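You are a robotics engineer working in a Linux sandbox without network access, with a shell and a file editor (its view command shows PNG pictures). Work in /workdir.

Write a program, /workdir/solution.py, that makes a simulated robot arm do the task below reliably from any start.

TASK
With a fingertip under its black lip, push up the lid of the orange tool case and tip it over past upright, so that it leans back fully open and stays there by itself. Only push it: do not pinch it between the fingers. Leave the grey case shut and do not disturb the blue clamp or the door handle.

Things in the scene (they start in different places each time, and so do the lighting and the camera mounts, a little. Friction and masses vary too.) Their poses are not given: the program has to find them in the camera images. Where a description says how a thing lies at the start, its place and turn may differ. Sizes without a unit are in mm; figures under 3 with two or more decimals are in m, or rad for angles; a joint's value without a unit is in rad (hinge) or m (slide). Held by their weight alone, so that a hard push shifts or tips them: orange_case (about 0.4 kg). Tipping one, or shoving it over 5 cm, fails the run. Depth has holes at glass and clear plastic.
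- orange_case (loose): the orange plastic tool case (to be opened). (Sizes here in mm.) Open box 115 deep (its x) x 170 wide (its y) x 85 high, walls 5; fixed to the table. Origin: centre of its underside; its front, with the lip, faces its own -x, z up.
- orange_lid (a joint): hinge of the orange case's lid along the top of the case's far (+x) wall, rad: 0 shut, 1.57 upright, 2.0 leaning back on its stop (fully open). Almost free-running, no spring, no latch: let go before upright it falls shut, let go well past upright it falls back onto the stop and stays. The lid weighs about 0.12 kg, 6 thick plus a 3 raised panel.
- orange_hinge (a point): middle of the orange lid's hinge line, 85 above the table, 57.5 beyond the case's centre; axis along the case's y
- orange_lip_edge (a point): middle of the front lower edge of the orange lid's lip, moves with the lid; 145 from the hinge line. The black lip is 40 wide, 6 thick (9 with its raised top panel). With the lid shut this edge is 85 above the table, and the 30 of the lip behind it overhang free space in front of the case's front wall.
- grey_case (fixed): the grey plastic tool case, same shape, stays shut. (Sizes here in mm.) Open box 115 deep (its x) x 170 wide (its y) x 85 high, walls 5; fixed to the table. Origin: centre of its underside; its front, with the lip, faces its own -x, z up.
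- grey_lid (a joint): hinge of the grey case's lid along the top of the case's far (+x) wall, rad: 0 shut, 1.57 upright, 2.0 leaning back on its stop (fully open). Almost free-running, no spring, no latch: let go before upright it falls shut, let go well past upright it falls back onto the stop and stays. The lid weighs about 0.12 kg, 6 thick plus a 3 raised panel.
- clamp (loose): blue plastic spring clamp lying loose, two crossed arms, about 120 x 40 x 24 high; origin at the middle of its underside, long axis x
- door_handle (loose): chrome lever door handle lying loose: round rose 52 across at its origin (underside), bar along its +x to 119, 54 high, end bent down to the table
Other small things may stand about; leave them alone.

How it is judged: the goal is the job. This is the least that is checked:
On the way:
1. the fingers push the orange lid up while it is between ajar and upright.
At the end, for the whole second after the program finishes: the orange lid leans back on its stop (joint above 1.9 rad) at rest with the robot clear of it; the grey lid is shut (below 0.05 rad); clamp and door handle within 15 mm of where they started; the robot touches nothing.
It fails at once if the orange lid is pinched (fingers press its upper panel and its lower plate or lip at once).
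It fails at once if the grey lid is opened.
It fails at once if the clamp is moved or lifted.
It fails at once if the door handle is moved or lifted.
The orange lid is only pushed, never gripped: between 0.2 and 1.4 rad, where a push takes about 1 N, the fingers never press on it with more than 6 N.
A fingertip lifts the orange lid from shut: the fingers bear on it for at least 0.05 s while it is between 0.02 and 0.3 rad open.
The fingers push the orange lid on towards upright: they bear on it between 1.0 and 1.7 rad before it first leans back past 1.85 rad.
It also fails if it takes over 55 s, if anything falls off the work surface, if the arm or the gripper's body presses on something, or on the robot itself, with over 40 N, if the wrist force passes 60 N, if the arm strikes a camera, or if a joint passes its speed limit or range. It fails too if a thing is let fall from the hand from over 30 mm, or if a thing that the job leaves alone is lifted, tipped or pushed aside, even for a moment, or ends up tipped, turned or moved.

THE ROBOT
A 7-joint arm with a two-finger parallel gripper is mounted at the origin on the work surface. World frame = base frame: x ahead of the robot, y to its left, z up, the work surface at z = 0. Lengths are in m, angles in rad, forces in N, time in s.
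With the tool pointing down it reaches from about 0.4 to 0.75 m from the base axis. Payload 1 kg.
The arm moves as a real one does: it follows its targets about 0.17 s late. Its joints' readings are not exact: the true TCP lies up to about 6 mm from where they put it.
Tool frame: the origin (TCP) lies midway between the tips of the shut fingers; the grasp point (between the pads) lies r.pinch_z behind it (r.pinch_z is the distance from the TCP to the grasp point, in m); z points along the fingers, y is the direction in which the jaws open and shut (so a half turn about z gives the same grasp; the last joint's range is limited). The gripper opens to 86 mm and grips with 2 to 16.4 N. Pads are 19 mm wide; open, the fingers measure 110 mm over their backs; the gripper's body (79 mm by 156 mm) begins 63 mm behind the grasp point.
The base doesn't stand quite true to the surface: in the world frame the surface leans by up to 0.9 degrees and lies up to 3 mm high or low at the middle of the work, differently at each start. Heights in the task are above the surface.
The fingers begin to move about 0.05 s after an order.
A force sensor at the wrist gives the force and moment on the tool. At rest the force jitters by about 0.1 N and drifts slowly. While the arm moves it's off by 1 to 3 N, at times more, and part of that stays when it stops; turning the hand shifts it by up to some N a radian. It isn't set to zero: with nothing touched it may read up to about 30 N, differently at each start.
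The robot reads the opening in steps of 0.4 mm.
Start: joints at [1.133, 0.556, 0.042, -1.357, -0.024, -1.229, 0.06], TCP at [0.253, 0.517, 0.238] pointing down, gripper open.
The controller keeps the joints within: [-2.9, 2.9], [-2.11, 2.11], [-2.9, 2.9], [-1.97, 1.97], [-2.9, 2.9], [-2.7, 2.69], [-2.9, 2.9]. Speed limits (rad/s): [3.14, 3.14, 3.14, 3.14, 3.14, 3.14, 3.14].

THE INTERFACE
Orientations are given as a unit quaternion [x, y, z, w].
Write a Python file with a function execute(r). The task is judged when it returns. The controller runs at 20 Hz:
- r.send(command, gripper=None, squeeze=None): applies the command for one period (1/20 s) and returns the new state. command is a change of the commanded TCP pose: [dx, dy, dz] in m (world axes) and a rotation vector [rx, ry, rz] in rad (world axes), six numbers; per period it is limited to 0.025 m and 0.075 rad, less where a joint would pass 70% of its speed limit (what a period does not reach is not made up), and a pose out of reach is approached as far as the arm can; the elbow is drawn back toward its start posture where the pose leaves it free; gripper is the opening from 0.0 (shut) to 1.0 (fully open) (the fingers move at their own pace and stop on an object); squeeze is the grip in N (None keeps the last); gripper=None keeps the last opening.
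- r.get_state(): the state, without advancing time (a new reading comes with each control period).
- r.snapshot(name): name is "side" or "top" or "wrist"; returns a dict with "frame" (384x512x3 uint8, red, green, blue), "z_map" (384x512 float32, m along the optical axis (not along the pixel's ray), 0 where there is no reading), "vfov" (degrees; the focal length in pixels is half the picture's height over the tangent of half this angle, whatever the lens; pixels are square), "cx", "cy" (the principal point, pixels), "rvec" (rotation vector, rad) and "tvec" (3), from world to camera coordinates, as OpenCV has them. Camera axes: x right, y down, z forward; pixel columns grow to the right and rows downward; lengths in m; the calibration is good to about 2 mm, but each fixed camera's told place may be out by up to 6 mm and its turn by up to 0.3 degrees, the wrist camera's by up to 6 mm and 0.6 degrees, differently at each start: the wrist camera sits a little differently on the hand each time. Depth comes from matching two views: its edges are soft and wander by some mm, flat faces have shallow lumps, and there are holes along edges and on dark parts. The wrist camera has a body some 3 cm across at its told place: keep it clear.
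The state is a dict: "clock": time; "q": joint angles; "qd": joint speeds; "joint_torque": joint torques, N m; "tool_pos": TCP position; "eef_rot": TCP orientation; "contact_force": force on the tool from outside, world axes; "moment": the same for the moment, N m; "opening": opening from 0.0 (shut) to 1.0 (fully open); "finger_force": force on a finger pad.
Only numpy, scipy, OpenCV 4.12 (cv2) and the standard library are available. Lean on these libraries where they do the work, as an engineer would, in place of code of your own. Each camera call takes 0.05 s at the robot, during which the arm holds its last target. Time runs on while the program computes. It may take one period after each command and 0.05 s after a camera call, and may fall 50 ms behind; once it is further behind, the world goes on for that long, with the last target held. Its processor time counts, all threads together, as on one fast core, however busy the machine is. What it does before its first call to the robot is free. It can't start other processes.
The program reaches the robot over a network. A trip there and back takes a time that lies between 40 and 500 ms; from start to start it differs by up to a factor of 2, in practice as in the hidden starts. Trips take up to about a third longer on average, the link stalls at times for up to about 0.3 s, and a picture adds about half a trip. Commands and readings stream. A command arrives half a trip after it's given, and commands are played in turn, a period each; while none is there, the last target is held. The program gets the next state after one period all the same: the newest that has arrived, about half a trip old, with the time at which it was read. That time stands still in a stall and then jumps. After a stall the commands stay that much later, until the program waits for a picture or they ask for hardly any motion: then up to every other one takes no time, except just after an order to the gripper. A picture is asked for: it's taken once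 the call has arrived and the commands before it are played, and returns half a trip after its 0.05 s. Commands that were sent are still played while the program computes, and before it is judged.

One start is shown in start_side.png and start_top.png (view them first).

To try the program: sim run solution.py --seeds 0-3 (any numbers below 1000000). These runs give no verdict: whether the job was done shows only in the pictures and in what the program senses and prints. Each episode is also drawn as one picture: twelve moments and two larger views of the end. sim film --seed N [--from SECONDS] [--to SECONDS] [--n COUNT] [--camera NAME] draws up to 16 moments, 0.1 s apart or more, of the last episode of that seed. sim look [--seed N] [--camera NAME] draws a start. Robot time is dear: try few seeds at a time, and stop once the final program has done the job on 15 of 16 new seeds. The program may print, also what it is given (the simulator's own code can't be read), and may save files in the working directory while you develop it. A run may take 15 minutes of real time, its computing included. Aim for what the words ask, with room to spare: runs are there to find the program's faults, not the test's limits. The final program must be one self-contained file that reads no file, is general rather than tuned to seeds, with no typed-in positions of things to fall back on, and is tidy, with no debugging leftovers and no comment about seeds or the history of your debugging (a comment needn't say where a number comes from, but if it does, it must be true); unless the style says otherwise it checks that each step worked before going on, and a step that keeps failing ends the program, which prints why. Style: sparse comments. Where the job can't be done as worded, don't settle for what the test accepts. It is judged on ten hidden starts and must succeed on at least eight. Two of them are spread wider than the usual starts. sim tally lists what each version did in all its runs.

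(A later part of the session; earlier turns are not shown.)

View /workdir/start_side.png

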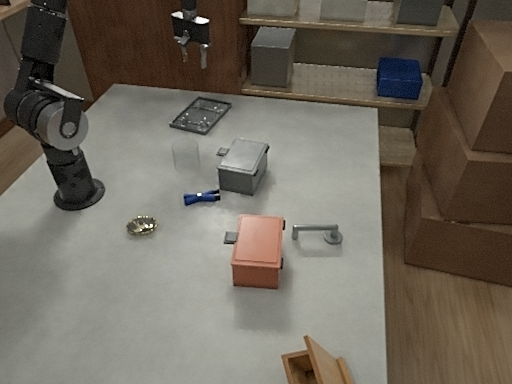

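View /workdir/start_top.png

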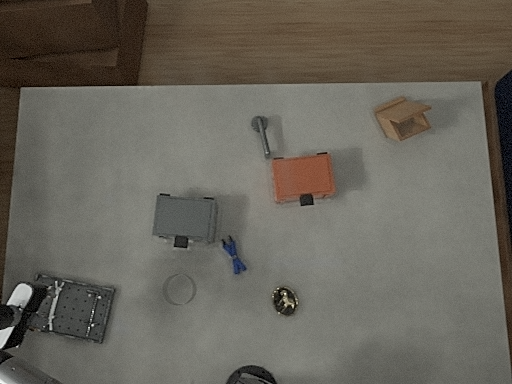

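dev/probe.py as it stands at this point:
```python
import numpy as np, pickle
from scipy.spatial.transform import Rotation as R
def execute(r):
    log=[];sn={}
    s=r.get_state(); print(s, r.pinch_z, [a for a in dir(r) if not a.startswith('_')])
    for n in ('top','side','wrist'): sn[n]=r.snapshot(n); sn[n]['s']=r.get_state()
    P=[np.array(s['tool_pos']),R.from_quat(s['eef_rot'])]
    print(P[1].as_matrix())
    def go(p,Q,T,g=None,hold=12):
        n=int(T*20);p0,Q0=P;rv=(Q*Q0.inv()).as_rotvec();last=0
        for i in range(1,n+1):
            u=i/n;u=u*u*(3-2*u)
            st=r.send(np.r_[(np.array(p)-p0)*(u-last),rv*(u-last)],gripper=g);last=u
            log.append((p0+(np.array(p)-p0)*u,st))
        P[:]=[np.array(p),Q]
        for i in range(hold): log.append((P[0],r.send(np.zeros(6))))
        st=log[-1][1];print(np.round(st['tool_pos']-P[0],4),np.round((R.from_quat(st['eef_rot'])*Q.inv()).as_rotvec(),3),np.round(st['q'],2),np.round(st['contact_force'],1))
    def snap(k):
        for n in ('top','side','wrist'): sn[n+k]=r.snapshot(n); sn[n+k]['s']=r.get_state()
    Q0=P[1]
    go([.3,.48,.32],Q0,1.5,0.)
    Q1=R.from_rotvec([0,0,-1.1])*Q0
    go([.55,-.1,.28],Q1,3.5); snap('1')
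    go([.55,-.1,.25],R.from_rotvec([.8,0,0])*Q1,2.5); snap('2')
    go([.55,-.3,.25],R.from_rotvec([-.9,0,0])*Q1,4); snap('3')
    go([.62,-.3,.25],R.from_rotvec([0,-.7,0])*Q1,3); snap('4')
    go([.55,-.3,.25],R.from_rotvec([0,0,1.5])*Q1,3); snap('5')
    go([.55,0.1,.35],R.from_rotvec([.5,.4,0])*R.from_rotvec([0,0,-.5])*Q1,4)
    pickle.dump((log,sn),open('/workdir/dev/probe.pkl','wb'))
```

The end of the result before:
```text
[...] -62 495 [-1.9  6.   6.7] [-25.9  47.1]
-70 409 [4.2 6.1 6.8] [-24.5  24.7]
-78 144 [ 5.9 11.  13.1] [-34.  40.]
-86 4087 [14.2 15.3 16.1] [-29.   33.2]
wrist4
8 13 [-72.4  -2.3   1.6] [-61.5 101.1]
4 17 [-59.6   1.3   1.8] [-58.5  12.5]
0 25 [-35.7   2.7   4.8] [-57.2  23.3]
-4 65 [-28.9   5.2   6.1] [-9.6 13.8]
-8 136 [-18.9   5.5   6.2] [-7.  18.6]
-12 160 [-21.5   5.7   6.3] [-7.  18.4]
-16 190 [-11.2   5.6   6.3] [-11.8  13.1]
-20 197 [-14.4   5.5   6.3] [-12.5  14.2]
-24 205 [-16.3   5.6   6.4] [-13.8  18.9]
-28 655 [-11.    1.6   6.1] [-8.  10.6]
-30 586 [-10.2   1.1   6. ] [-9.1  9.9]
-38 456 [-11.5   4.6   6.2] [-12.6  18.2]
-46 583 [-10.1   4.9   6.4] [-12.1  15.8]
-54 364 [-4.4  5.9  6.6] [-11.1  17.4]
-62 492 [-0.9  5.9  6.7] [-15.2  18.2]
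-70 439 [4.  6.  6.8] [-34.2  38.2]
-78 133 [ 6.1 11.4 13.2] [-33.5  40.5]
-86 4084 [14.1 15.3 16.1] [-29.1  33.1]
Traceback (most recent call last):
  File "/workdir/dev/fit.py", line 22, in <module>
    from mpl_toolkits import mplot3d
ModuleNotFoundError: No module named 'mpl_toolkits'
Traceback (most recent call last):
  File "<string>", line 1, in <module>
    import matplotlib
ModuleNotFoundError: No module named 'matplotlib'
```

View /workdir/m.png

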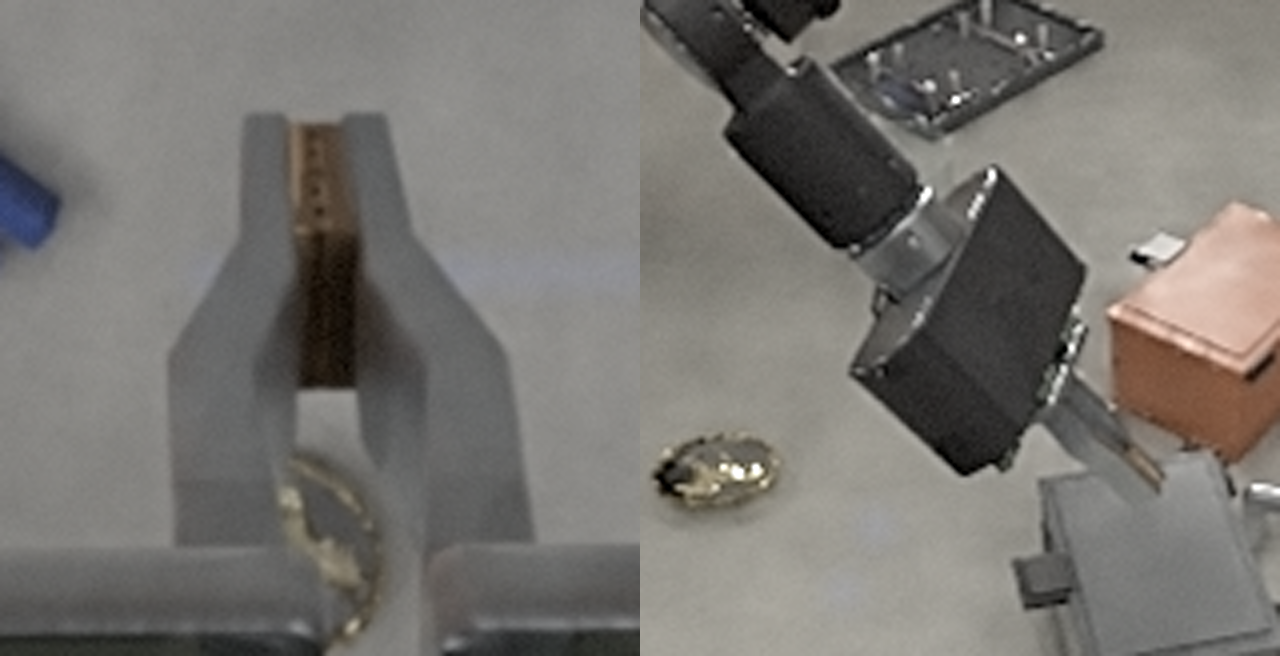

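```bash
cd /workdir; python3 - <<'E'
s=open('dev/probe.py').read()
a=s.index("    go([.55,-.1,.28]");b=s.index("    pickle.dump")
s=s[:a]+'''    go([.55,-.1,.35],Q1,3); snap('1')
    T=R.from_rotvec([.6,0,0])
    for i,a in enumerate([-1.57,0,1.57]):
        go([.62,-.30,.36],T*R.from_rotvec([0,0,a])*Q1,3); snap('s%d'%i)
'''+s[b:].replace('probe.pkl','probe2.pkl')
s=s.replace("print(s, r.pinch_z, [a for a in dir(r) if not a.startswith('_')])","").replace("[.6,0,0]","[.6,0,0]")
open('dev/probe2.py','w').write(s)
E
sim run dev/probe2.py --seeds 1
cat > dev/f3.py <<'E'
import pickle,numpy as np,cv2
from scipy.spatial.transform import Rotation as R
log,sn=pickle.load(open('dev/probe2.pkl','rb'))
def cloud(v):
  z=v['z_map'];f=192/np.tan(np.radians(v['vfov']/2));u,w=np.meshgrid(np.arange(512),np.arange(384))
  P=np.stack([(u-v['cx'])/f*z,(w-v['cy'])/f*z,z],-1);P=(P-np.ravel(v['tvec']))@R.from_rotvec(np.ravel(v['rvec'])).as_matrix()
  return (P-v['s']['tool_pos'])@R.from_quat(v['s']['eef_rot']).as_matrix()*1000,z>0
ims=[]
for k,ax in (('sides0',1),('sides1',0),('sides2',1)):
  P,ok=cloud(sn[k]);c=sn[k]['frame'][ok][:,::-1];P=P[ok]
  m=(np.abs(P[:,:2])<125).all(1)&(P[:,2]<20)&(P[:,2]>-330);P=P[m];c=c[m]
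  im=np.full((700,500,3),(200,230,200),'u1')
  for p,cc in zip(P,c):cv2.circle(im,(int(250+2*p[ax]),int(660+2*p[2])),2,[int(x) for x in cc],-1)
  for g in range(-320,20,20):cv2.line(im,(0,660+2*g),(500,660+2*g),(0,0,255),1);cv2.putText(im,str(g),(0,658+2*g),0,.4,(0,0,0))
  for g in range(-120,121,20):cv2.line(im,(250+2*g,0),(250+2*g,700),(0,0,255),1);cv2.putText(im,str(g),(240+2*g,695),0,.4,(0,0,0))
  ims.append(np.vstack([im,sn[k]['frame'][:,:500,::-1]]))
cv2.imwrite('m.png',np.hstack(ims))
E
python3 dev/f3.py
```

View /workdir/m.png

```text
seed 1: ran (20.22 s, 0.05 s of it while the program computed)
  peaks (forces smoothed over 0.04 s; joint_speed as a share of its limit): {'wrist_N': 0.88, 'joint_speed': 0.7}
  printed:
    [[ 4.38489943e-01  8.98732164e-01 -2.65864832e-03]
     [ 8.98735991e-01 -4.38489400e-01  8.14746604e-04]
     [-4.33550127e-04 -2.74668112e-03 -9.99996134e-01]]
    [ 0.0013 -0.0006  0.0002] [-0.001 -0.002 -0.   ] [ 1.02  0.49  0.05 -1.23 -0.03 -1.43 -0.04] [  1.8 -11.2  -5.5]
    [ 0.0028 -0.0004 -0.0014] [-0.003  0.002 -0.   ] [-0.06  0.52 -0.15 -1.12  0.07 -1.51 -0.21] [  0.9 -11.2  -5.3]
    [-0.0157  0.0297 -0.014 ] [-0.048 -0.053  0.204] [-0.87  1.09  2.05 -0.32 -1.2  -2.41  1.27] [  0.9 -10.7  -5. ]
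    [-0.0153  0.0299 -0.0138] [-0.072 -0.154  0.136] [-0.9   0.86  1.01 -0.61 -0.17 -1.97 -0.37] [  1.3 -11.7  -5.6]
    [-0.0158  0.0298 -0.0132] [ 0.049 -0.172  0.124] [-0.86  0.93  0.9  -0.46 -0.02 -2.05 -1.97] [  2.2 -11.4  -5.2]
seed 1 drawn, picture: /workdir/pics/film_2_1.png
1 run
```

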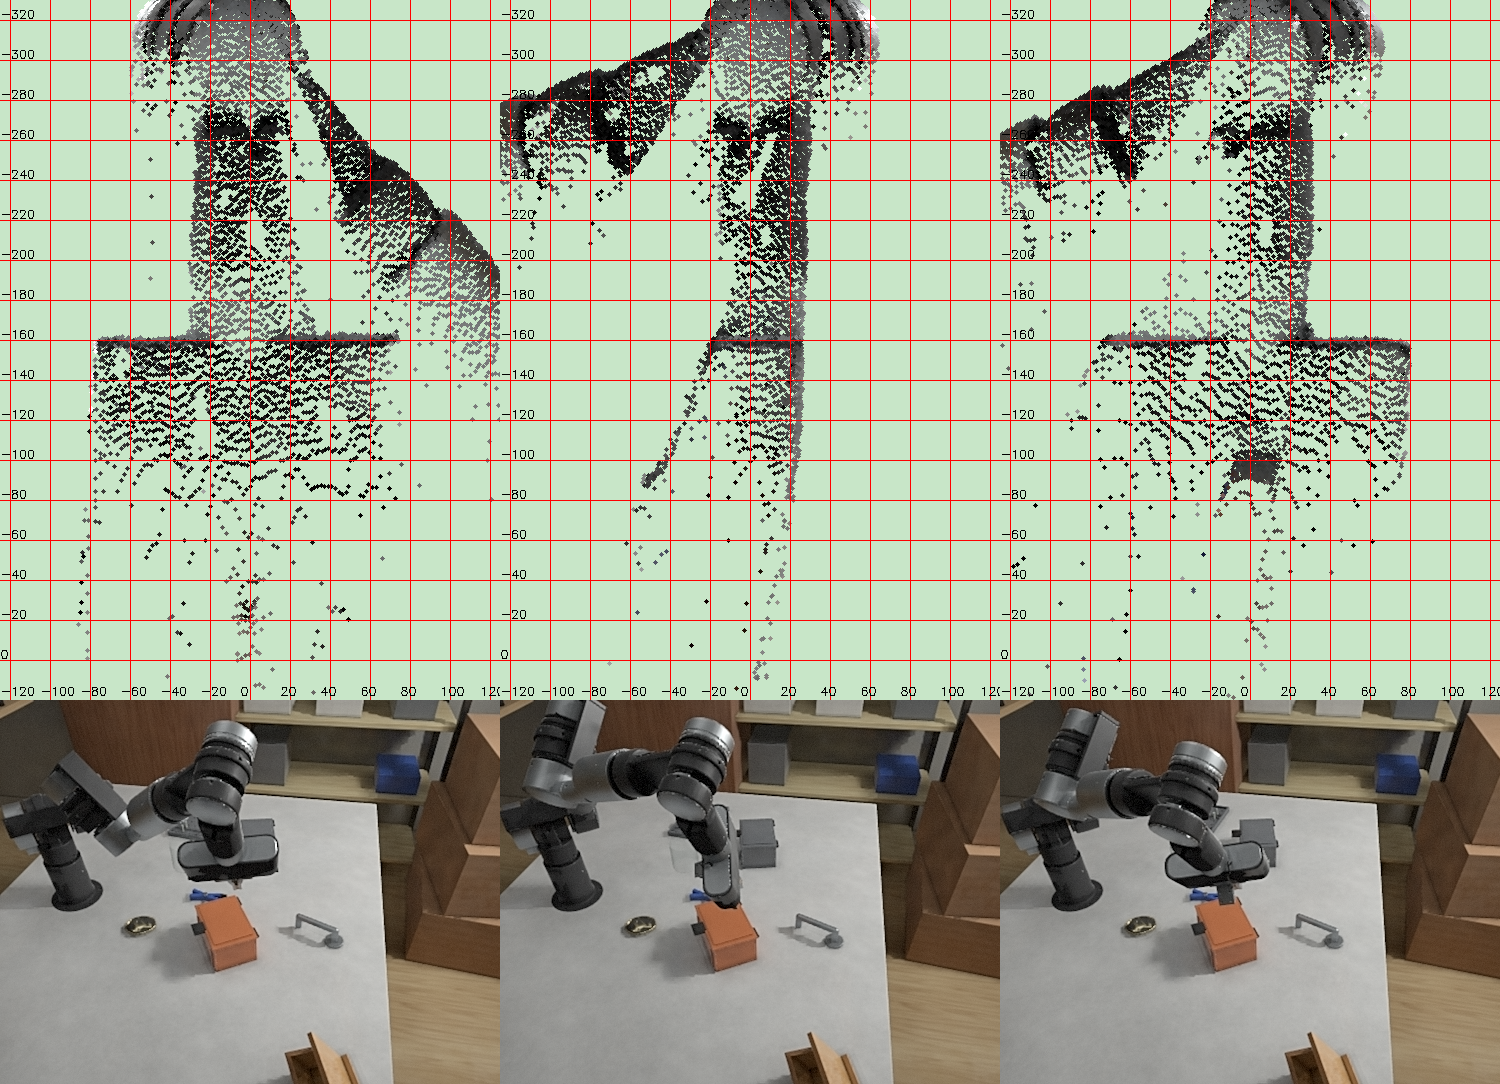

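```bash
cd /workdir; cat > dev/ik.py <<'E'
import pickle,numpy as np
from scipy.spatial.transform import Rotation as R
np.set_printoptions(precision=3,suppress=True,linewidth=150)
AXES = np.array([[0,0,1],[0,1,0],[0,0,1],[0,-1,0],[0,0,1],[0,-1,0],[0,0,1]],float)
LINKS = np.array([[0,.0943,.2822],[0,0,0],[0,-.0725,.4531],[0,0,0],[0,-.0459,.3519],[0,0,0],[0,0,.3092]])
Q0=np.array([1.133, 0.556, 0.042, -1.357, -0.024, -1.229, 0.06])
def fk(q):
    n=len(q);M=np.tile(np.eye(3),(n,1,1));p=np.zeros((n,3));ax=[];org=[]
    for i in range(7):
        ax.append(M@AXES[i]);org.append(p);M=M@R.from_rotvec(q[:,i:i+1]*AXES[i]).as_matrix();p=p+M@LINKS[i]
    ax=np.stack(ax,1);org=np.stack(org,1)
    return p,M*[-1,-1,1],np.concatenate([np.cross(ax,p[:,None]-org),ax],2).transpose(0,2,1)
def ik(p,M,q,W=np.ones(7),n=60):
    q=q.copy()
    for _ in range(n):
        a,b,J=fk(q);e=np.c_[p-a,R.from_matrix(M@b.transpose(0,2,1)).as_rotvec()]
        Jp=J.transpose(0,2,1)@np.linalg.inv(J@J.transpose(0,2,1)+1e-5*np.eye(6))
        pull=.3*W*(Q0-q);dq=pull+(Jp@(e-(J@pull[...,None])[...,0])[...,None])[...,0]
        q+=dq/np.maximum(1,np.abs(dq).max(1,keepdims=True)/.3)
    return q
if __name__=='__main__':
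  log,sn=pickle.load(open('dev/probe.pkl','rb'))
  S=[v['s'] for k,v in sn.items() if 'wrist' in k]+[log[-1][1]]
  q=np.array([s['q'] for s in S]);p,M,J=fk(q);print(np.abs(p-[s['tool_pos'] for s in S]).max());print(q)
  print(ik(p,M,q)-q)
  for j,qq in zip(J,q):
    n=np.linalg.svd(j)[2][-1];print(n,n*(qq-Q0),n@(qq-Q0))
E
python3 dev/ik.py
```

```text
5.0039312107452716e-05
[[ 1.133  0.556  0.044 -1.365 -0.022 -1.229  0.06 ]
 [-0.053  0.539 -0.134 -1.277  0.071 -1.331 -0.201]
 [-0.661  0.717  0.301 -1.213  0.529 -1.589 -0.5  ]
 [ 0.177  0.765 -0.444 -1.566 -0.793 -0.892  0.374]
 [-0.858  0.44   0.406 -1.67   0.377 -0.476 -0.842]
 [-0.622  0.618  0.307 -1.199 -0.18  -1.351 -1.845]
 [-0.139  0.723  0.259 -0.821  0.383 -1.965  0.657]]
[[ 0.001  0.    -0.002  0.     0.001 -0.    -0.001]
 [ 0.067  0.035 -0.124  0.032  0.072 -0.01  -0.052]
 [ 0.143  0.045 -0.27   0.073  0.139 -0.076 -0.09 ]
 [ 0.132  0.135 -0.272  0.068  0.293  0.1   -0.196]
 [ 0.323  0.083 -0.487  0.144  0.378 -0.142 -0.29 ]
 [ 0.125  0.039 -0.225  0.067  0.129 -0.004 -0.092]
 [ 0.078  0.035 -0.187  0.053  0.102 -0.035 -0.055]]
[-0.432 -0.154  0.709 -0.201 -0.389  0.031  0.307] [ 0.     0.     0.001  0.002 -0.001 -0.     0.   ] 0.002173300634025302
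[-0.405 -0.192  0.718 -0.191 -0.399  0.049  0.292] [ 0.481  0.003 -0.126 -0.015 -0.038 -0.005 -0.076] 0.22318834055602965
[-0.41  -0.089  0.739 -0.204 -0.362  0.195  0.258] [ 0.736 -0.014  0.191 -0.029 -0.2   -0.07  -0.145] 0.4681271673132714
[-0.33  -0.251  0.597 -0.145 -0.527 -0.243  0.337] [ 0.315 -0.052 -0.29   0.03   0.405 -0.082  0.106] 0.4321284196112057
[-0.411 -0.061  0.593 -0.187 -0.491  0.144  0.424] [ 0.818  0.007  0.216  0.059 -0.197  0.108 -0.382] 0.6281784787602855
[-0.419 -0.099  0.726 -0.216 -0.392 -0.004  0.296] [ 0.735 -0.006  0.192 -0.034  0.061  0.    -0.565] 0.3838573558631966
[-0.339 -0.126  0.768 -0.225 -0.396  0.136  0.233] [ 0.431 -0.021  0.167 -0.12  -0.161 -0.1    0.139] 0.33374496036782375
```

```bash
cd /workdir; cat > dev/ik2.py <<'E'
from ik import *
from scipy.optimize import least_squares
log,sn=pickle.load(open('probe.pkl','rb'))
q=np.array([s['q'] for _,s in log]);t=np.array([s['clock'] for _,s in log])
p,M,J=fk(q);n=np.linalg.svd(J)[2][:,-1];n*=np.sign(n[:,2:3])
k=6;dq=q[k:]-q[:-k];nn=n[k//2:-k//2];qq=q[k//2:-k//2];dt=t[k:]-t[:-k]
y=(dq*nn).sum(1);A=nn*(Q0-qq)*dt[:,None]
x=np.linalg.lstsq(A,y,rcond=None)[0];print(x,y.std(),(y-A@x).std())
for i in range(0,len(y),10):print(round(t[i],1),qq[i],'%.4f %.4f %.3f'%(y[i]/dt[i],(A@x)[i]/dt[i],np.linalg.norm(dq[i])/dt[i]),'%.3f'%(A[i].sum()/dt[i]))
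E
cd dev; python3 ik2.py
```

```text
[0.027 0.321 0.446 0.375 0.427 0.58  0.085] 0.025451557062129048 0.006452733784850756
0.5 [ 1.133  0.556  0.044 -1.365 -0.022 -1.229  0.06 ] -0.0025 -0.0008 0.022 -0.002
1.0 [ 1.11   0.539  0.044 -1.333 -0.023 -1.271  0.038] -0.0013 0.0017 0.238 -0.001
1.5 [ 1.058  0.51   0.048 -1.264 -0.024 -1.368 -0.01 ] 0.0110 0.0058 0.284 -0.002
2.0 [ 1.022  0.496  0.056 -1.212 -0.027 -1.434 -0.041] 0.0074 0.0071 0.062 -0.008
2.5 [ 1.019  0.495  0.059 -1.21  -0.028 -1.438 -0.042] 0.0055 0.0061 0.006 -0.011
3.0 [ 1.002  0.475  0.046 -1.244 -0.022 -1.421 -0.042] 0.0014 0.0070 0.272 -0.019
3.5 [ 0.929  0.41  -0.026 -1.366  0.01  -1.365 -0.054] 0.0180 0.0202 0.437 -0.032
4.0 [ 0.785  0.351 -0.123 -1.485  0.043 -1.308 -0.095] 0.0430 0.0406 0.476 -0.059
4.5 [ 0.57   0.341 -0.207 -1.524  0.074 -1.276 -0.168] 0.0859 0.0660 0.529 -0.089
5.0 [ 0.321  0.403 -0.244 -1.472  0.101 -1.274 -0.231] 0.1044 0.0896 0.557 -0.100
5.5 [ 0.107  0.489 -0.238 -1.36   0.113 -1.302 -0.246] 0.1120 0.1053 0.449 -0.097
6.0 [-0.013  0.547 -0.192 -1.273  0.103 -1.33  -0.226] 0.1230 0.1006 0.194 -0.126
6.5 [-0.043  0.549 -0.151 -1.268  0.081 -1.332 -0.208] 0.0535 0.0830 0.054 -0.187
7.5 [-0.085  0.536 -0.106 -1.278  0.083 -1.336 -0.211] 0.0783 0.0665 0.264 -0.257
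8.0 [-0.215  0.539 -0.026 -1.263  0.192 -1.381 -0.293] 0.0836 0.0630 0.535 -0.312
8.5 [-0.39   0.583  0.077 -1.237  0.346 -1.461 -0.401] 0.0860 0.0668 0.572 -0.353
9.0 [-0.537  0.654  0.175 -1.214  0.472 -1.542 -0.477] 0.0828 0.0721 0.440 -0.376
9.4 [-0.625  0.71   0.248 -1.204  0.537 -1.591 -0.509] 0.0739 0.0706 0.181 -0.401
10.0 [-0.65   0.717  0.283 -1.203  0.54  -1.596 -0.507] 0.0471 0.0599 0.047 -0.436
11.0 [-0.662  0.711  0.305 -1.214  0.518 -1.584 -0.495] 0.0572 0.0440 0.105 -0.483
11.5 [-0.635  0.675  0.293 -1.215  0.436 -1.547 -0.468] 0.0248 0.0254 0.323 -0.524
12.0 [-0.554  0.621  0.237 -1.227  0.285 -1.472 -0.418] 0.0165 0.0052 0.516 -0.553
12.5 [-0.424  0.571  0.146 -1.271  0.078 -1.354 -0.334] -0.0051 -0.0140 0.707 -0.567
13.0 [-0.25   0.554  0.016 -1.352 -0.172 -1.204 -0.192] -0.0180 -0.0259 0.848 -0.553
13.5 [-0.072  0.579 -0.14  -1.443 -0.421 -1.067 -0.003] -0.0284 -0.0281 0.857 -0.522
14.0 [ 0.076  0.657 -0.3   -1.517 -0.632 -0.963  0.198] -0.0208 -0.0220 0.678 -0.481
14.5 [ 0.158  0.74  -0.413 -1.558 -0.764 -0.905  0.34 ] -0.0166 -0.0124 0.335 -0.446
15.0 [ 0.176  0.764 -0.442 -1.566 -0.793 -0.893  0.374] -0.0052 -0.0086 0.012 -0.434
15.9 [ 0.177  0.765 -0.444 -1.566 -0.793 -0.889  0.373] -0.0248 -0.0083 0.063 -0.432
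16.4 [ 0.14   0.714 -0.421 -1.583 -0.757 -0.824  0.339] -0.0012 -0.0129 0.316 -0.462
16.9 [ 0.045  0.624 -0.35  -1.613 -0.666 -0.697  0.245] -0.0343 -0.0298 0.691 -0.531
17.4 [-0.171  0.51  -0.179 -1.652 -0.457 -0.543  0.021] -0.0726 -0.0610 1.138 -0.612
17.9 [-0.501  0.431  0.11  -1.684 -0.132 -0.458 -0.327] -0.1014 -0.0868 1.387 -0.659
18.4 [-0.793  0.417  0.369 -1.695  0.186 -0.448 -0.658] -0.1211 -0.1043 0.893 -0.689
18.9 [-0.886  0.431  0.445 -1.688  0.337 -0.466 -0.808] -0.1187 -0.1048 0.176 -0.682
19.9 [-0.857  0.44   0.405 -1.67   0.378 -0.477 -0.844] -0.0485 -0.0878 0.065 -0.627
20.4 [-0.854  0.451  0.395 -1.629  0.358 -0.559 -0.921] -0.1159 -0.0880 0.457 -0.659
20.9 [-0.858  0.484  0.398 -1.521  0.251 -0.769 -1.095] -0.1140 -0.0905 0.722 -0.702
21.4 [-0.837  0.533  0.415 -1.387  0.098 -1.01  -1.307] -0.1261 -0.0943 0.777 -0.681
21.9 [-0.778  0.577  0.421 -1.282 -0.056 -1.205 -1.528] -0.1330 -0.1015 0.666 -0.618
22.4 [-0.729  0.596  0.417 -1.241 -0.146 -1.295 -1.67 ] -0.1084 -0.1076 0.346 -0.575
22.9 [-0.67   0.608  0.381 -1.221 -0.207 -1.346 -1.799] -0.1452 -0.1016 0.215 -0.502
23.4 [-0.622  0.618  0.307 -1.199 -0.18  -1.351 -1.845] -0.0549 -0.0688 0.055 -0.384
24.8 [-0.581  0.623  0.27  -1.182 -0.167 -1.375 -1.791] -0.0890 -0.0541 0.377 -0.341
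25.3 [-0.474  0.639  0.211 -1.129 -0.151 -1.475 -1.556] -0.0581 -0.0317 0.737 -0.289
25.8 [-0.353  0.678  0.166 -1.029 -0.113 -1.645 -1.198] -0.0198 -0.0057 0.959 -0.232
26.3 [-0.254  0.73   0.15  -0.902 -0.033 -1.836 -0.774] 0.0254 0.0276 1.058 -0.174
26.8 [-0.188  0.77   0.15  -0.796  0.093 -1.982 -0.312] 0.0439 0.0685 1.039 -0.134
27.3 [-0.158  0.778  0.164 -0.76   0.198 -2.03   0.012] 0.0850 0.0922 0.751 -0.138
27.8 [-0.133  0.77   0.186 -0.76   0.32  -2.024  0.378] 0.1197 0.1102 0.651 -0.173
28.3 [-0.126  0.745  0.214 -0.794  0.383 -1.984  0.601] 0.1262 0.1049 0.360 -0.245
```

```bash
cd /workdir; cat > solution.py <<'E'
"""Open the orange tool case by pushing up its lip with the shut fingers.

The hand leans in from beside the lip, slips a fingertip under it and follows
the lip's arc until the lid falls back onto its stop.
Case frame: origin at the middle of the hinge line, axes as the case's own.
"""
import itertools
from collections import namedtuple

import cv2
import numpy as np
from scipy.optimize import least_squares
from scipy.spatial.transform import Rotation as Rot

PERIOD = 0.05
LAST_RETRY_TIME = 28.0
FORCE_LIMIT = 10.0

# Arm
AXES = np.array([[0, 0, 1], [0, 1, 0], [0, 0, 1], [0, -1, 0], [0, 0, 1], [0, -1, 0], [0, 0, 1]], float)
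LINKS = np.array([[0, 0.0943, 0.2822], [0, 0, 0], [0, -0.0725, 0.4531], [0, 0, 0],
                  [0, -0.0459, 0.3519], [0, 0, 0], [0, 0, 0.3092]])
JOINT_RANGE = np.array([2.9, 2.11, 2.9, 1.97, 2.9, 2.69, 2.9])
START_POSTURE = np.array([1.133, 0.556, 0.042, -1.357, -0.024, -1.229, 0.06])
POSTURE_PULL = np.array([0, 0.4, 0.4, 0.4, 0.4, 0.4, 0])

# Hand, as (low, high) corners of boxes in the tool frame
FINGER_HALF_WIDTH = 0.0095
FINGER_THICKNESS = 0.007
FINGERS = [((-0.010, -0.008, -0.028), (0.010, 0.008, 0.0)),
           ((-0.010, -0.014, -0.075), (0.010, 0.014, -0.028))]
BODY = [((-0.026, -0.078, -0.162), (0.025, 0.078, -0.0745)),
        ((-0.056, -0.025, -0.162), (0.0, 0.025, -0.0745)),
        ((0.025, -0.022, -0.168), (0.092, 0.022, -0.124)),
        ((-0.035, -0.035, -0.300), (0.035, 0.035, -0.162))]

# Case
CASE_DEPTH, CASE_HALF_WIDTH, CASE_HEIGHT = 0.115, 0.085, 0.085
LID_THICKNESS = 0.009
LIP_REACH, LIP_HALF_WIDTH = 0.145, 0.020

# Push
PUSH_RADIUS = 0.132
HOOK_LENGTH = 0.020
ENTRY_ANGLE, CHECK_ANGLE, RELEASE_ANGLE = -0.105, 0.35, 1.80
TRAVEL_HEIGHT = 0.24

Pose = namedtuple("Pose", "pos rot")
View = namedtuple("View", "points valid rays eye rgb")


class StepFailed(Exception):
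    pass


def to_local(frame, points):
    return (points - frame.pos) @ frame.rot.as_matrix()


def shifted(pose, offset):
    return Pose(pose.pos + offset, pose.rot)


def drawn_back(pose, distance):
    return shifted(pose, pose.rot.apply([0, 0, -distance]))


def about_z(angle):
    return Rot.from_rotvec(np.multiply.outer(angle, [0, 0, 1.0]))


def box_distance(points, low, high):
    gap = np.maximum(np.subtract(low, points), np.subtract(points, high))
    return np.linalg.norm(np.maximum(gap, 0), axis=-1) + np.minimum(gap.max(-1), 0)


def grid(*spans, step=0.01):
    ticks = [np.linspace(a, b, int(np.ceil((b - a) / step)) + 1) for a, b in spans]
    return np.stack(np.meshgrid(*ticks), -1).reshape(-1, len(spans))


# ---------------------------------------------------------------- vision

def take_view(r, name):
    shot = r.snapshot(name)
    depth = shot["z_map"]
    rows, cols = np.indices(depth.shape)
    focal = depth.shape[0] / 2 / np.tan(np.radians(shot["vfov"]) / 2)
    turn = Rot.from_rotvec(np.ravel(shot["rvec"])).as_matrix()
    rays = np.dstack([(cols - shot["cx"]) / focal, (rows - shot["cy"]) / focal, np.ones(depth.shape)]) @ turn
    eye = -np.ravel(shot["tvec"]) @ turn
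    return View(eye + rays * depth[..., None], depth > 0, rays, eye, shot["frame"])


def rays_at_height(eye, rays, z):
    return eye + rays * ((z - eye[2]) / rays[:, 2:])


def heights_above_table(view):
    points = view.points
    design = np.dstack([points[..., :2], np.ones(view.valid.shape)])
    height = points[..., 2]
    for band in (0.03, 0.012, 0.005):
        flat = (view.valid & (np.abs(height) < band))[::4, ::4]
        plane = np.linalg.lstsq(design[::4, ::4][flat], points[::4, ::4, 2][flat], rcond=None)[0]
        height = points[..., 2] - design @ plane
    return height


def outline_distance(xy):
    """Signed distance from the outline of the shut lid and its lip."""
    return np.minimum(box_distance(xy, (-CASE_DEPTH, -CASE_HALF_WIDTH), (0, CASE_HALF_WIDTH)),
                      box_distance(xy, (-LIP_REACH, -LIP_HALF_WIDTH), (-0.05, LIP_HALF_WIDTH)))


def fit_case(view, guess, usable):
    """Fit the shut lid's outline to a depth picture; returns the case frame and the misfit."""
    points, rays = view.points[usable], view.rays[usable]
    local = to_local(guess, points)
    inset = outline_distance(local[:, :2])
    on_top = (inset < -0.018) & (np.abs(local[:, 2] - LID_THICKNESS) < 0.025)
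    if on_top.sum() < 200:
        raise StepFailed("the shut lid is not where it was expected")
    design = np.c_[local[:, :2] - [-CASE_DEPTH, 0], np.ones(len(local))]
    sample = np.flatnonzero(on_top)[::1 + on_top.sum() // 3000]
    plane = least_squares(lambda c: design[sample] @ c - points[sample, 2],
                          [0, 0, np.median(points[sample, 2])], loss="soft_l1", f_scale=0.001).x
    top = design @ plane
    rise = points[:, 2] - top

    # A ray that ends below the lid has passed outside its outline.
    solid = rise > -0.012
    marks = np.where(solid[:, None], points, rays_at_height(view.eye, rays, top[:, None] - 0.005))
    keep = np.flatnonzero((rise < 0.008) & (np.abs(outline_distance(to_local(guess, marks)[:, :2])) < 0.025))
    keep = keep[::1 + len(keep) // 9000]
    marks, sign = marks[keep], np.where(solid[keep], 1.0, -1.0)

    def frame(p):
        return Pose(np.array([p[0], p[1], plane[2] - LID_THICKNESS]), about_z(p[2]))

    def overlap(p):
        return np.maximum(sign * outline_distance(to_local(frame(p), marks)[:, :2]), 0)

    fit = least_squares(overlap, [*guess.pos[:2], guess.rot.as_rotvec()[2]], loss="soft_l1",
                        f_scale=0.001, x_scale=[1, 1, 10], gtol=1e-12, max_nfev=25)
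    return frame(fit.x), np.mean(fit.fun > 0.004)


def find_case(view, height):
    rgb = cv2.blur(view.rgb, (3, 3)).astype(float)
    rgb /= np.median(rgb[view.valid & (np.abs(height) < 0.005)], axis=0)
    orange = (rgb[..., 0] - rgb[..., 1]) > 0.06 * rgb.sum(-1)
    lid_high = view.valid & (np.abs(height - CASE_HEIGHT - LID_THICKNESS) < 0.012)
    count, labels, stats, _ = cv2.connectedComponentsWithStats((orange & lid_high).astype(np.uint8))
    if count < 2:
        raise StepFailed("no shut orange case in sight")
    lid = view.points[labels == 1 + np.argmax(stats[1:, cv2.CC_STAT_AREA])]
    centre, size, degrees = cv2.minAreaRect(lid[:, :2].astype(np.float32))
    yaw = np.radians(degrees + (90 if size[0] > size[1] else 0))
    middle = np.array([*centre, np.median(lid[:, 2]) - LID_THICKNESS])
    nearby = view.valid & (np.linalg.norm(view.points - middle, axis=-1) < 0.22)
    turns = about_z(np.array([yaw, yaw + np.pi]))
    fits = [fit_case(view, Pose(middle + t.apply([CASE_DEPTH / 2, 0, 0]), t), nearby) for t in turns]
    case, misfit = min(fits, key=lambda f: f[1])
    if misfit > 0.08:
        raise StepFailed("the orange thing in sight does not have the case's shape")
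    return case


def find_obstacles(view, height, case):
    """Points on the other things near the lip, in the case frame; patches without depth count as tall glass."""
    raised = cv2.erode((view.valid & (height > 0.012) & (height < 0.2)).astype(np.uint8), np.ones((2, 2)))
    holes = cv2.morphologyEx((~view.valid).astype(np.uint8), cv2.MORPH_OPEN, np.ones((3, 3)))
    glass = [rays_at_height(view.eye, view.rays[holes > 0], z) for z in (0.04, 0.08, 0.11)]
    local = to_local(case, np.vstack([view.points[raised > 0], *glass]))
    local = local[(outline_distance(local[:, :2]) > 0.015) & (np.hypot(local[:, 0] + LIP_REACH, local[:, 1]) < 0.3)]
    return np.unique(np.round(local / 0.008), axis=0) * 0.008


def wrist_view(r, tool):
    """A wrist picture, shifted so that the fingers in it lie where the tool frame has them."""
    view = take_view(r, "wrist")
    local = to_local(tool, view.points[view.valid])
    x, y, _ = local[box_distance(local, (-0.002, -0.025, -0.060), (0.020, 0.025, -0.012)) < 0].T
    if len(x) < 300:
        raise StepFailed("the wrist camera does not see the fingers")
    face = np.percentile(x, 65)
    offset = tool.rot.apply([FINGER_HALF_WIDTH - face, -np.percentile(y[x > face - 0.002], [5, 95]).mean(), 0])
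    return view._replace(points=view.points + offset, eye=view.eye + offset)


def off_hand(view, tool):
    return view.valid & (to_local(tool, view.points)[..., 2] > 0.012)


def lid_angle(view, case, low, high):
    """Angle of the lid's visible face if it is seen between low and high, else None."""
    x, y, z = to_local(case, view.points[view.valid]).T
    angle, radius = np.arctan2(z, -x), np.hypot(x, z)
    seen = (np.abs(y) < 0.07) & (radius > 0.05) & (radius < 0.105) & (angle > low) & (angle < high)
    return np.median(angle[seen]) if seen.sum() > 1000 else None


# ---------------------------------------------------------------- planning

class Push(namedtuple("Push", "side lean pitch yaw end_pitch")):
    """How the hand is held: from which side of the lip, and its angles in degrees."""

    def poses(self, case, angles):
        """Tool poses that hold the fingers' upper edge on the lip's side edge at these lid angles."""
        angles = np.asarray(angles, float)
        share = np.clip(angles / RELEASE_ANGLE, 0, 1)
        pitch = self.pitch + share * (self.end_pitch - self.pitch)
        euler = np.stack(np.broadcast_arrays(self.side * self.yaw, 180 - self.side * self.lean, pitch), -1)
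        rot = Rot.from_euler("ZXY", euler, degrees=True)
        edge = np.stack(np.broadcast_arrays(-PUSH_RADIUS * np.cos(angles), self.side * LIP_HALF_WIDTH,
                                            PUSH_RADIUS * np.sin(angles)), -1)
        pos = edge - rot.apply([FINGER_HALF_WIDTH, self.side * FINGER_THICKNESS, -HOOK_LENGTH])
        return Pose(case.pos + case.rot.apply(pos), case.rot * rot)

    def last_angle(self):
        """The pitched fingertip runs ahead of the edge that poses() steers."""
        return RELEASE_ANGLE - HOOK_LENGTH * np.sin(np.radians(self.end_pitch)) / PUSH_RADIUS

    def lookout(self, case):
        return shifted(drawn_back(self.poses(case, ENTRY_ANGLE), 0.075), [0, 0, 0.03])


def overhead(pose):
    return Pose(np.array([*pose.pos[:2], max(pose.pos[2], TRAVEL_HEIGHT)]), pose.rot)


def between(a, b, shares):
    """Poses on the way from a to b, curving round the base."""
    def unwound(pose):
        bearing = np.arctan2(pose.pos[1], pose.pos[0])
        back = about_z(-bearing)
        return bearing, back.apply(pose.pos), back * pose.rot

    (bearing_a, pos_a, rot_a), (bearing_b, pos_b, rot_b) = unwound(a), unwound(b)
    swing = about_z(bearing_a + shares * (bearing_b - bearing_a))
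    turn = Rot.from_rotvec(np.outer(shares, (rot_b * rot_a.inv()).as_rotvec()))
    return Pose(swing.apply(pos_a + np.outer(shares, pos_b - pos_a)), swing * turn * rot_a)


def kinematics(q):
    turn, pos = np.tile(np.eye(3), (len(q), 1, 1)), np.zeros((len(q), 3))
    axes, origins = [], []
    for angle, axis, link in zip(q.T, AXES, LINKS):
        axes.append(turn @ axis)
        origins.append(pos)
        turn = turn @ Rot.from_rotvec(np.outer(angle, axis)).as_matrix()
        pos = pos + turn @ link
    axes, origins = np.stack(axes, 1), np.stack(origins, 1)
    jacobian = np.concatenate([np.cross(axes, pos[:, None] - origins), axes], 2).swapaxes(1, 2)
    return pos, turn * [-1, -1, 1], jacobian


def reach_margins(q, routes, step_time):
    """For each route, the least joint room (rad) to a limit, a stretched elbow or a straight wrist."""
    positions = np.stack([np.vstack([leg.pos for leg in route]) for route in routes], 1)
    turns = np.stack([np.vstack([leg.rot.as_matrix() for leg in route]) for route in routes], 1)
    q = np.tile(q, (len(routes), 1))
    margin = np.full(len(routes), np.inf)
    for goal_pos, goal_turn in zip(positions, turns):
        for pull_time in (step_time, 0):
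            pos, turn, jac = kinematics(q)
            error = np.c_[goal_pos - pos, Rot.from_matrix(goal_turn @ turn.swapaxes(1, 2)).as_rotvec()]
            pull = (pull_time * POSTURE_PULL * (START_POSTURE - q))[..., None]
            jac_t = jac.swapaxes(1, 2)
            step = pull + jac_t @ np.linalg.solve(jac @ jac_t + 1e-4 * np.eye(6), error[..., None] - jac @ pull)
            q = q + np.clip(step[..., 0], -0.5, 0.5)
        room = [(JOINT_RANGE - np.abs(q)).min(1), -q[:, 3] - 0.45, np.abs(q[:, 5]) - 0.2]
        margin = np.min([margin, *room], axis=0)
    return margin


def clearance(points, pose, boxes):
    local = to_local(pose, points)
    return min(box_distance(local, *box).min(initial=1.0) for box in boxes)


def plan_push(tool, q, case, obstacles):
    """Choose the way of holding the hand that leaves most room to the case, other things and joint limits."""
    pushes = [Push(*p) for p in itertools.product((1, -1), (42, 50, 58), (-6, 2, 10, 18), (0, 12), (15, 40))]
    routes = []
    for push in pushes:
        lookout = push.lookout(case)
        routes.append([between(tool, overhead(lookout), np.linspace(0, 1, 13)[1:]),
                       between(overhead(lookout), lookout, np.linspace(0, 1, 5)[1:]),
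                       between(lookout, push.poses(case, ENTRY_ANGLE), np.linspace(0, 1, 7)[1:]),
                       push.poses(case, np.linspace(0, push.last_angle(), 12))])
    reach = reach_margins(q, routes, 0.5)

    own = Pose(np.zeros(3), Rot.identity())
    across = (-CASE_HALF_WIDTH, CASE_HALF_WIDTH)
    wall = grid((-CASE_DEPTH, -CASE_DEPTH), across, (-CASE_HEIGHT, 0))
    lid = grid((-CASE_DEPTH, -0.06), across, (0, LID_THICKNESS))
    shapes = {a: np.vstack([wall, Rot.from_rotvec([0, max(a, 0), 0]).apply(lid)])
              for a in (ENTRY_ANGLE, 0.15, 0.5, 1.0, 1.6)}

    best, best_score = None, -np.inf
    for index in np.argsort(-reach):
        push, room = pushes[index], min(reach[index] / 0.15, 1)
        if room < 0.2 or room <= best_score:
            break
        entry = push.poses(own, ENTRY_ANGLE)
        low_poses = (entry, drawn_back(entry, 0.04), push.poses(own, 0.3))
        room = min(room, min(clearance(obstacles, p, FINGERS + BODY) for p in low_poses) / 0.02,
                   min(clearance(shape, push.poses(own, a), BODY[:3:2]) for a, shape in shapes.items()) / 0.015)
        score = room - 0.004 * abs(push.lean - 48) - 0.003 * push.yaw - 0.001 * push.end_pitch
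        if room >= 0.2 and score > best_score:
            best, best_score = push, score
    if best is None:
        raise StepFailed("no way to get a fingertip under the lip with the hand clear and in reach")
    return best


# ---------------------------------------------------------------- motion

def eased(seconds):
    t = np.linspace(0, 1, int(np.ceil(seconds / PERIOD)) + 1)[1:]
    return t * t * (3 - 2 * t)


class Arm:
    def __init__(self, r):
        self.r = r
        self.target = self.tool()

    def tool(self):
        state = self.r.get_state()
        return Pose(np.array(state["tool_pos"]), Rot.from_quat(state["eef_rot"]))

    def shut_fingers(self):
        for _ in range(80):
            if self.r.send(np.zeros(6), gripper=0.0, squeeze=8.0)["opening"] < 0.02:
                self.target = self.tool()
                return
        raise StepFailed("the fingers do not shut")

    def follow(self, path, guarded=False):
        baseline = np.array(self.r.get_state()["contact_force"])
        for pos, rot in zip(path.pos, path.rot):
            state = self.r.send(np.r_[pos - self.target.pos, (rot * self.target.rot.inv()).as_rotvec()])
            self.target = Pose(pos, rot)
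            if guarded and np.linalg.norm(state["contact_force"] - baseline) > FORCE_LIMIT:
                raise StepFailed("the hand met something hard")

    def move(self, goal, speed, guarded=False):
        seconds = max(np.linalg.norm(goal.pos - self.target.pos) / speed,
                      (goal.rot * self.target.rot.inv()).magnitude() / 0.5, 0.5)
        self.follow(between(self.target, goal, eased(seconds)), guarded)

    def rest(self):
        """Wait until the readings show the arm at rest with every command played."""
        still, clock = 0, None
        for count in range(70):
            state = self.r.send(np.zeros(6))
            if state["clock"] != clock:
                still = still + 1 if np.abs(state["qd"]).max() < 0.04 else 0
                clock = state["clock"]
            there = np.linalg.norm(state["tool_pos"] - self.target.pos) < 0.008
            if still >= 4 and count >= (10 if there else 30):
                return
        raise StepFailed("the arm does not come to rest")

    def arrive(self, tolerance):
        """Rest at the target, making up what is missing."""
        goal = self.target
        for _ in range(3):
            self.rest()
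            self.target = self.tool()
            if (np.linalg.norm(goal.pos - self.target.pos) < tolerance
                    and (goal.rot * self.target.rot.inv()).magnitude() < 0.04):
                return
            self.move(goal, 0.05)
        raise StepFailed("the arm does not reach its target")


# ---------------------------------------------------------------- the job

def survey(r):
    for attempt in range(3):
        view = take_view(r, "top")
        height = heights_above_table(view)
        try:
            case = find_case(view, height)
            return case, find_obstacles(view, height, case)
        except StepFailed:
            if attempt == 2:
                raise


def locate_lip(r, arm, case):
    tool = arm.tool()
    view = wrist_view(r, tool)
    usable = off_hand(view, tool)
    usable[::2] = False
    for _ in range(2):
        case, misfit = fit_case(view, case, usable)
    if misfit > 0.06:
        raise StepFailed("the wrist picture does not match the shut case")
    return case


def open_lid(r, arm, push, case):
    entry = push.poses(case, ENTRY_ANGLE)
    arm.move(drawn_back(entry, 0.045), 0.06)
    arm.arrive(0.003)
    arm.move(entry, 0.03, guarded=True)

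    arm.follow(push.poses(case, ENTRY_ANGLE + eased(2.2) * (CHECK_ANGLE - ENTRY_ANGLE)), guarded=True)
    arm.rest()
    if lid_angle(wrist_view(r, arm.tool()), case, CHECK_ANGLE - 0.1, CHECK_ANGLE + 0.35) is None:
        raise StepFailed("the lid did not rise with the fingertip")

    arm.follow(push.poses(case, CHECK_ANGLE + eased(5.0) * (push.last_angle() - CHECK_ANGLE)), guarded=True)
    arm.rest()
    arm.move(shifted(drawn_back(arm.target, 0.03), case.rot.apply([-0.08, 0, 0])), 0.07)
    arm.rest()
    angle = lid_angle(wrist_view(r, arm.tool()), case, 0.5, 2.3)
    if angle is None or angle < 1.9:
        raise StepFailed("the lid does not lean back on its stop")
    return angle


def run(r):
    arm = Arm(r)
    arm.shut_fingers()
    case, obstacles = survey(r)
    push = plan_push(arm.target, r.get_state()["q"], case, obstacles)
    arm.move(overhead(push.lookout(case)), 0.2)
    while True:
        try:
            arm.move(push.lookout(case), 0.1)
            arm.arrive(0.01)
            case = locate_lip(r, arm, case)
            return open_lid(r, arm, push, case)
        except StepFailed as failure:
            arm.move(drawn_back(arm.target, 0.05), 0.05)
            if r.get_state()["clock"] > LAST_RETRY_TIME:
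                raise
            print(f"Trying again: {failure}")


def execute(r):
    try:
        print(f"The lid is open, seen at {run(r):.2f} rad")
    except StepFailed as failure:
        print(f"Stopped: {failure}")
E
cat > dev/off.py <<'E'
import sys,pickle,time;sys.path.insert(0,'/workdir')
from solution import *
import solution as S
np.set_printoptions(precision=4,suppress=True,linewidth=150)
class F:
    def __init__(s,v):s.v=v
    def snapshot(s,n):return s.v
tool=Pose(np.array([.253,.517,.238]),Rot.from_quat([0.84812809,0.52977308,0,0]))
for f in ('probe','probe2'):
    log,sn=pickle.load(open(f'dev/{f}.pkl','rb'))
    t=time.process_time();case,ob=survey(F(sn['top']));t1=time.process_time()
    print(case.pos,case.rot.as_rotvec(),len(ob),plan_push(tool,START_POSTURE,case,ob),t1-t,time.process_time()-t1)
    v=sn['wrist1'];tl=Pose(v['s']['tool_pos'],Rot.from_quat(v['s']['eef_rot']))
    w=wrist_view(F(v),tl);print('off',tl.rot.inv().apply(w.eye-take_view(F(v),'').eye))
    c,m=fit_case(w,case,off_hand(w,tl));print(c.pos,c.rot.as_rotvec(),m)
for rad in (.48,.52,.56,.62,.68):
  for y in (-.25,0,.25):
    for yaw in (-45,-20,0,20,45):
      b=np.arcsin(y/rad)
      rot=about_z(np.radians(yaw));c=Pose(np.array([rad*np.cos(b),y,.085])+rot.apply([.0575,0,0]),rot)
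      try:p=tuple(plan_push(tool,START_POSTURE,c,np.zeros((0,3))))
      except StepFailed:p=None
      print(p,end=' ')
    print(' <-',rad,y)
E
OMP_NUM_THREADS=1 python3 dev/off.py
```

```text
[0.6621 0.0788 0.0889] [-0.     -0.     -0.3717] 735 Push(side=1, lean=50, pitch=18, yaw=0, end_pitch=15) 0.10821059699999996 0.15090861700000002
off [ 0.0036 -0.0019  0.    ]
[0.6595 0.0713 0.0939] [-0.     -0.     -0.4049] 0.00591792100861958
[ 0.5653 -0.0783  0.0826] [0.     0.     0.5551] 98 Push(side=-1, lean=50, pitch=18, yaw=0, end_pitch=15) 0.09038256299999992 0.13100773300000013
off [ 0.0028  0.0042 -0.    ]
[ 0.5732 -0.0901  0.0883] [0.     0.     0.5482] 0.003192999053926206
(1, 50, 10, 0, 15) (-1, 50, 10, 0, 15) (-1, 50, 18, 0, 15) (-1, 50, 18, 0, 15) (-1, 50, 18, 0, 15)  <- 0.48 -0.25
(1, 50, 18, 0, 15) (1, 50, 2, 12, 15) None (-1, 50, 2, 12, 15) (-1, 50, 18, 0, 15)  <- 0.48 0
(1, 50, 18, 0, 15) (1, 50, 18, 0, 15) (1, 50, 18, 0, 15) (1, 58, 10, 0, 15) (-1, 58, 2, 12, 15)  <- 0.48 0.25
(1, 50, 18, 0, 15) (-1, 50, 2, 12, 15) (-1, 50, 18, 0, 15) (-1, 50, 18, 0, 15) (-1, 42, 18, 0, 15)  <- 0.52 -0.25
(1, 50, 18, 0, 15) (1, 50, 18, 0, 15) (-1, 58, 10, 0, 15) (-1, 50, 18, 0, 15) (-1, 50, 18, 0, 15)  <- 0.52 0
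(1, 42, 18, 12, 15) (1, 50, 18, 0, 15) (1, 50, 18, 0, 15) (1, 58, 2, 12, 15) (-1, 50, 18, 0, 15)  <- 0.52 0.25
(1, 50, 18, 0, 15) (-1, 50, 18, 0, 15) (-1, 50, 18, 0, 15) (-1, 50, 18, 0, 15) (-1, 42, 18, 12, 15)  <- 0.56 -0.25
(1, 50, 18, 0, 15) (1, 50, 18, 0, 15) (-1, 58, 2, 12, 15) (-1, 50, 18, 0, 15) (-1, 50, 18, 0, 15)  <- 0.56 0
(1, 42, 18, 12, 15) (1, 50, 18, 0, 15) (1, 50, 18, 0, 15) (1, 42, 2, 12, 15) (-1, 50, 18, 0, 15)  <- 0.56 0.25
(1, 50, 18, 0, 15) (-1, 50, 18, 0, 15) (-1, 50, 18, 0, 15) (-1, 50, 18, 0, 40) None  <- 0.62 -0.25
(1, 50, 18, 12, 15) (1, 50, 18, 0, 15) (-1, 50, 18, 0, 15) (-1, 50, 18, 0, 15) (-1, 50, 18, 12, 15)  <- 0.62 0
None (1, 50, 18, 0, 40) (1, 50, 18, 0, 15) (1, 50, 18, 0, 15) (-1, 50, 18, 0, 15)  <- 0.62 0.25
(1, 50, 18, 0, 40) (-1, 50, 18, 0, 15) (-1, 50, 18, 0, 40) (-1, 50, 18, 12, 40) None  <- 0.68 -0.25
(1, 42, 18, 12, 40) (1, 50, 18, 0, 40) (-1, 50, 18, 0, 15) (-1, 50, 18, 0, 40) (-1, 42, 18, 12, 40)  <- 0.68 0
None (1, 50, 18, 12, 40) (1, 50, 18, 0, 40) (1, 50, 18, 0, 15) (-1, 50, 18, 0, 40)  <- 0.68 0.25
```

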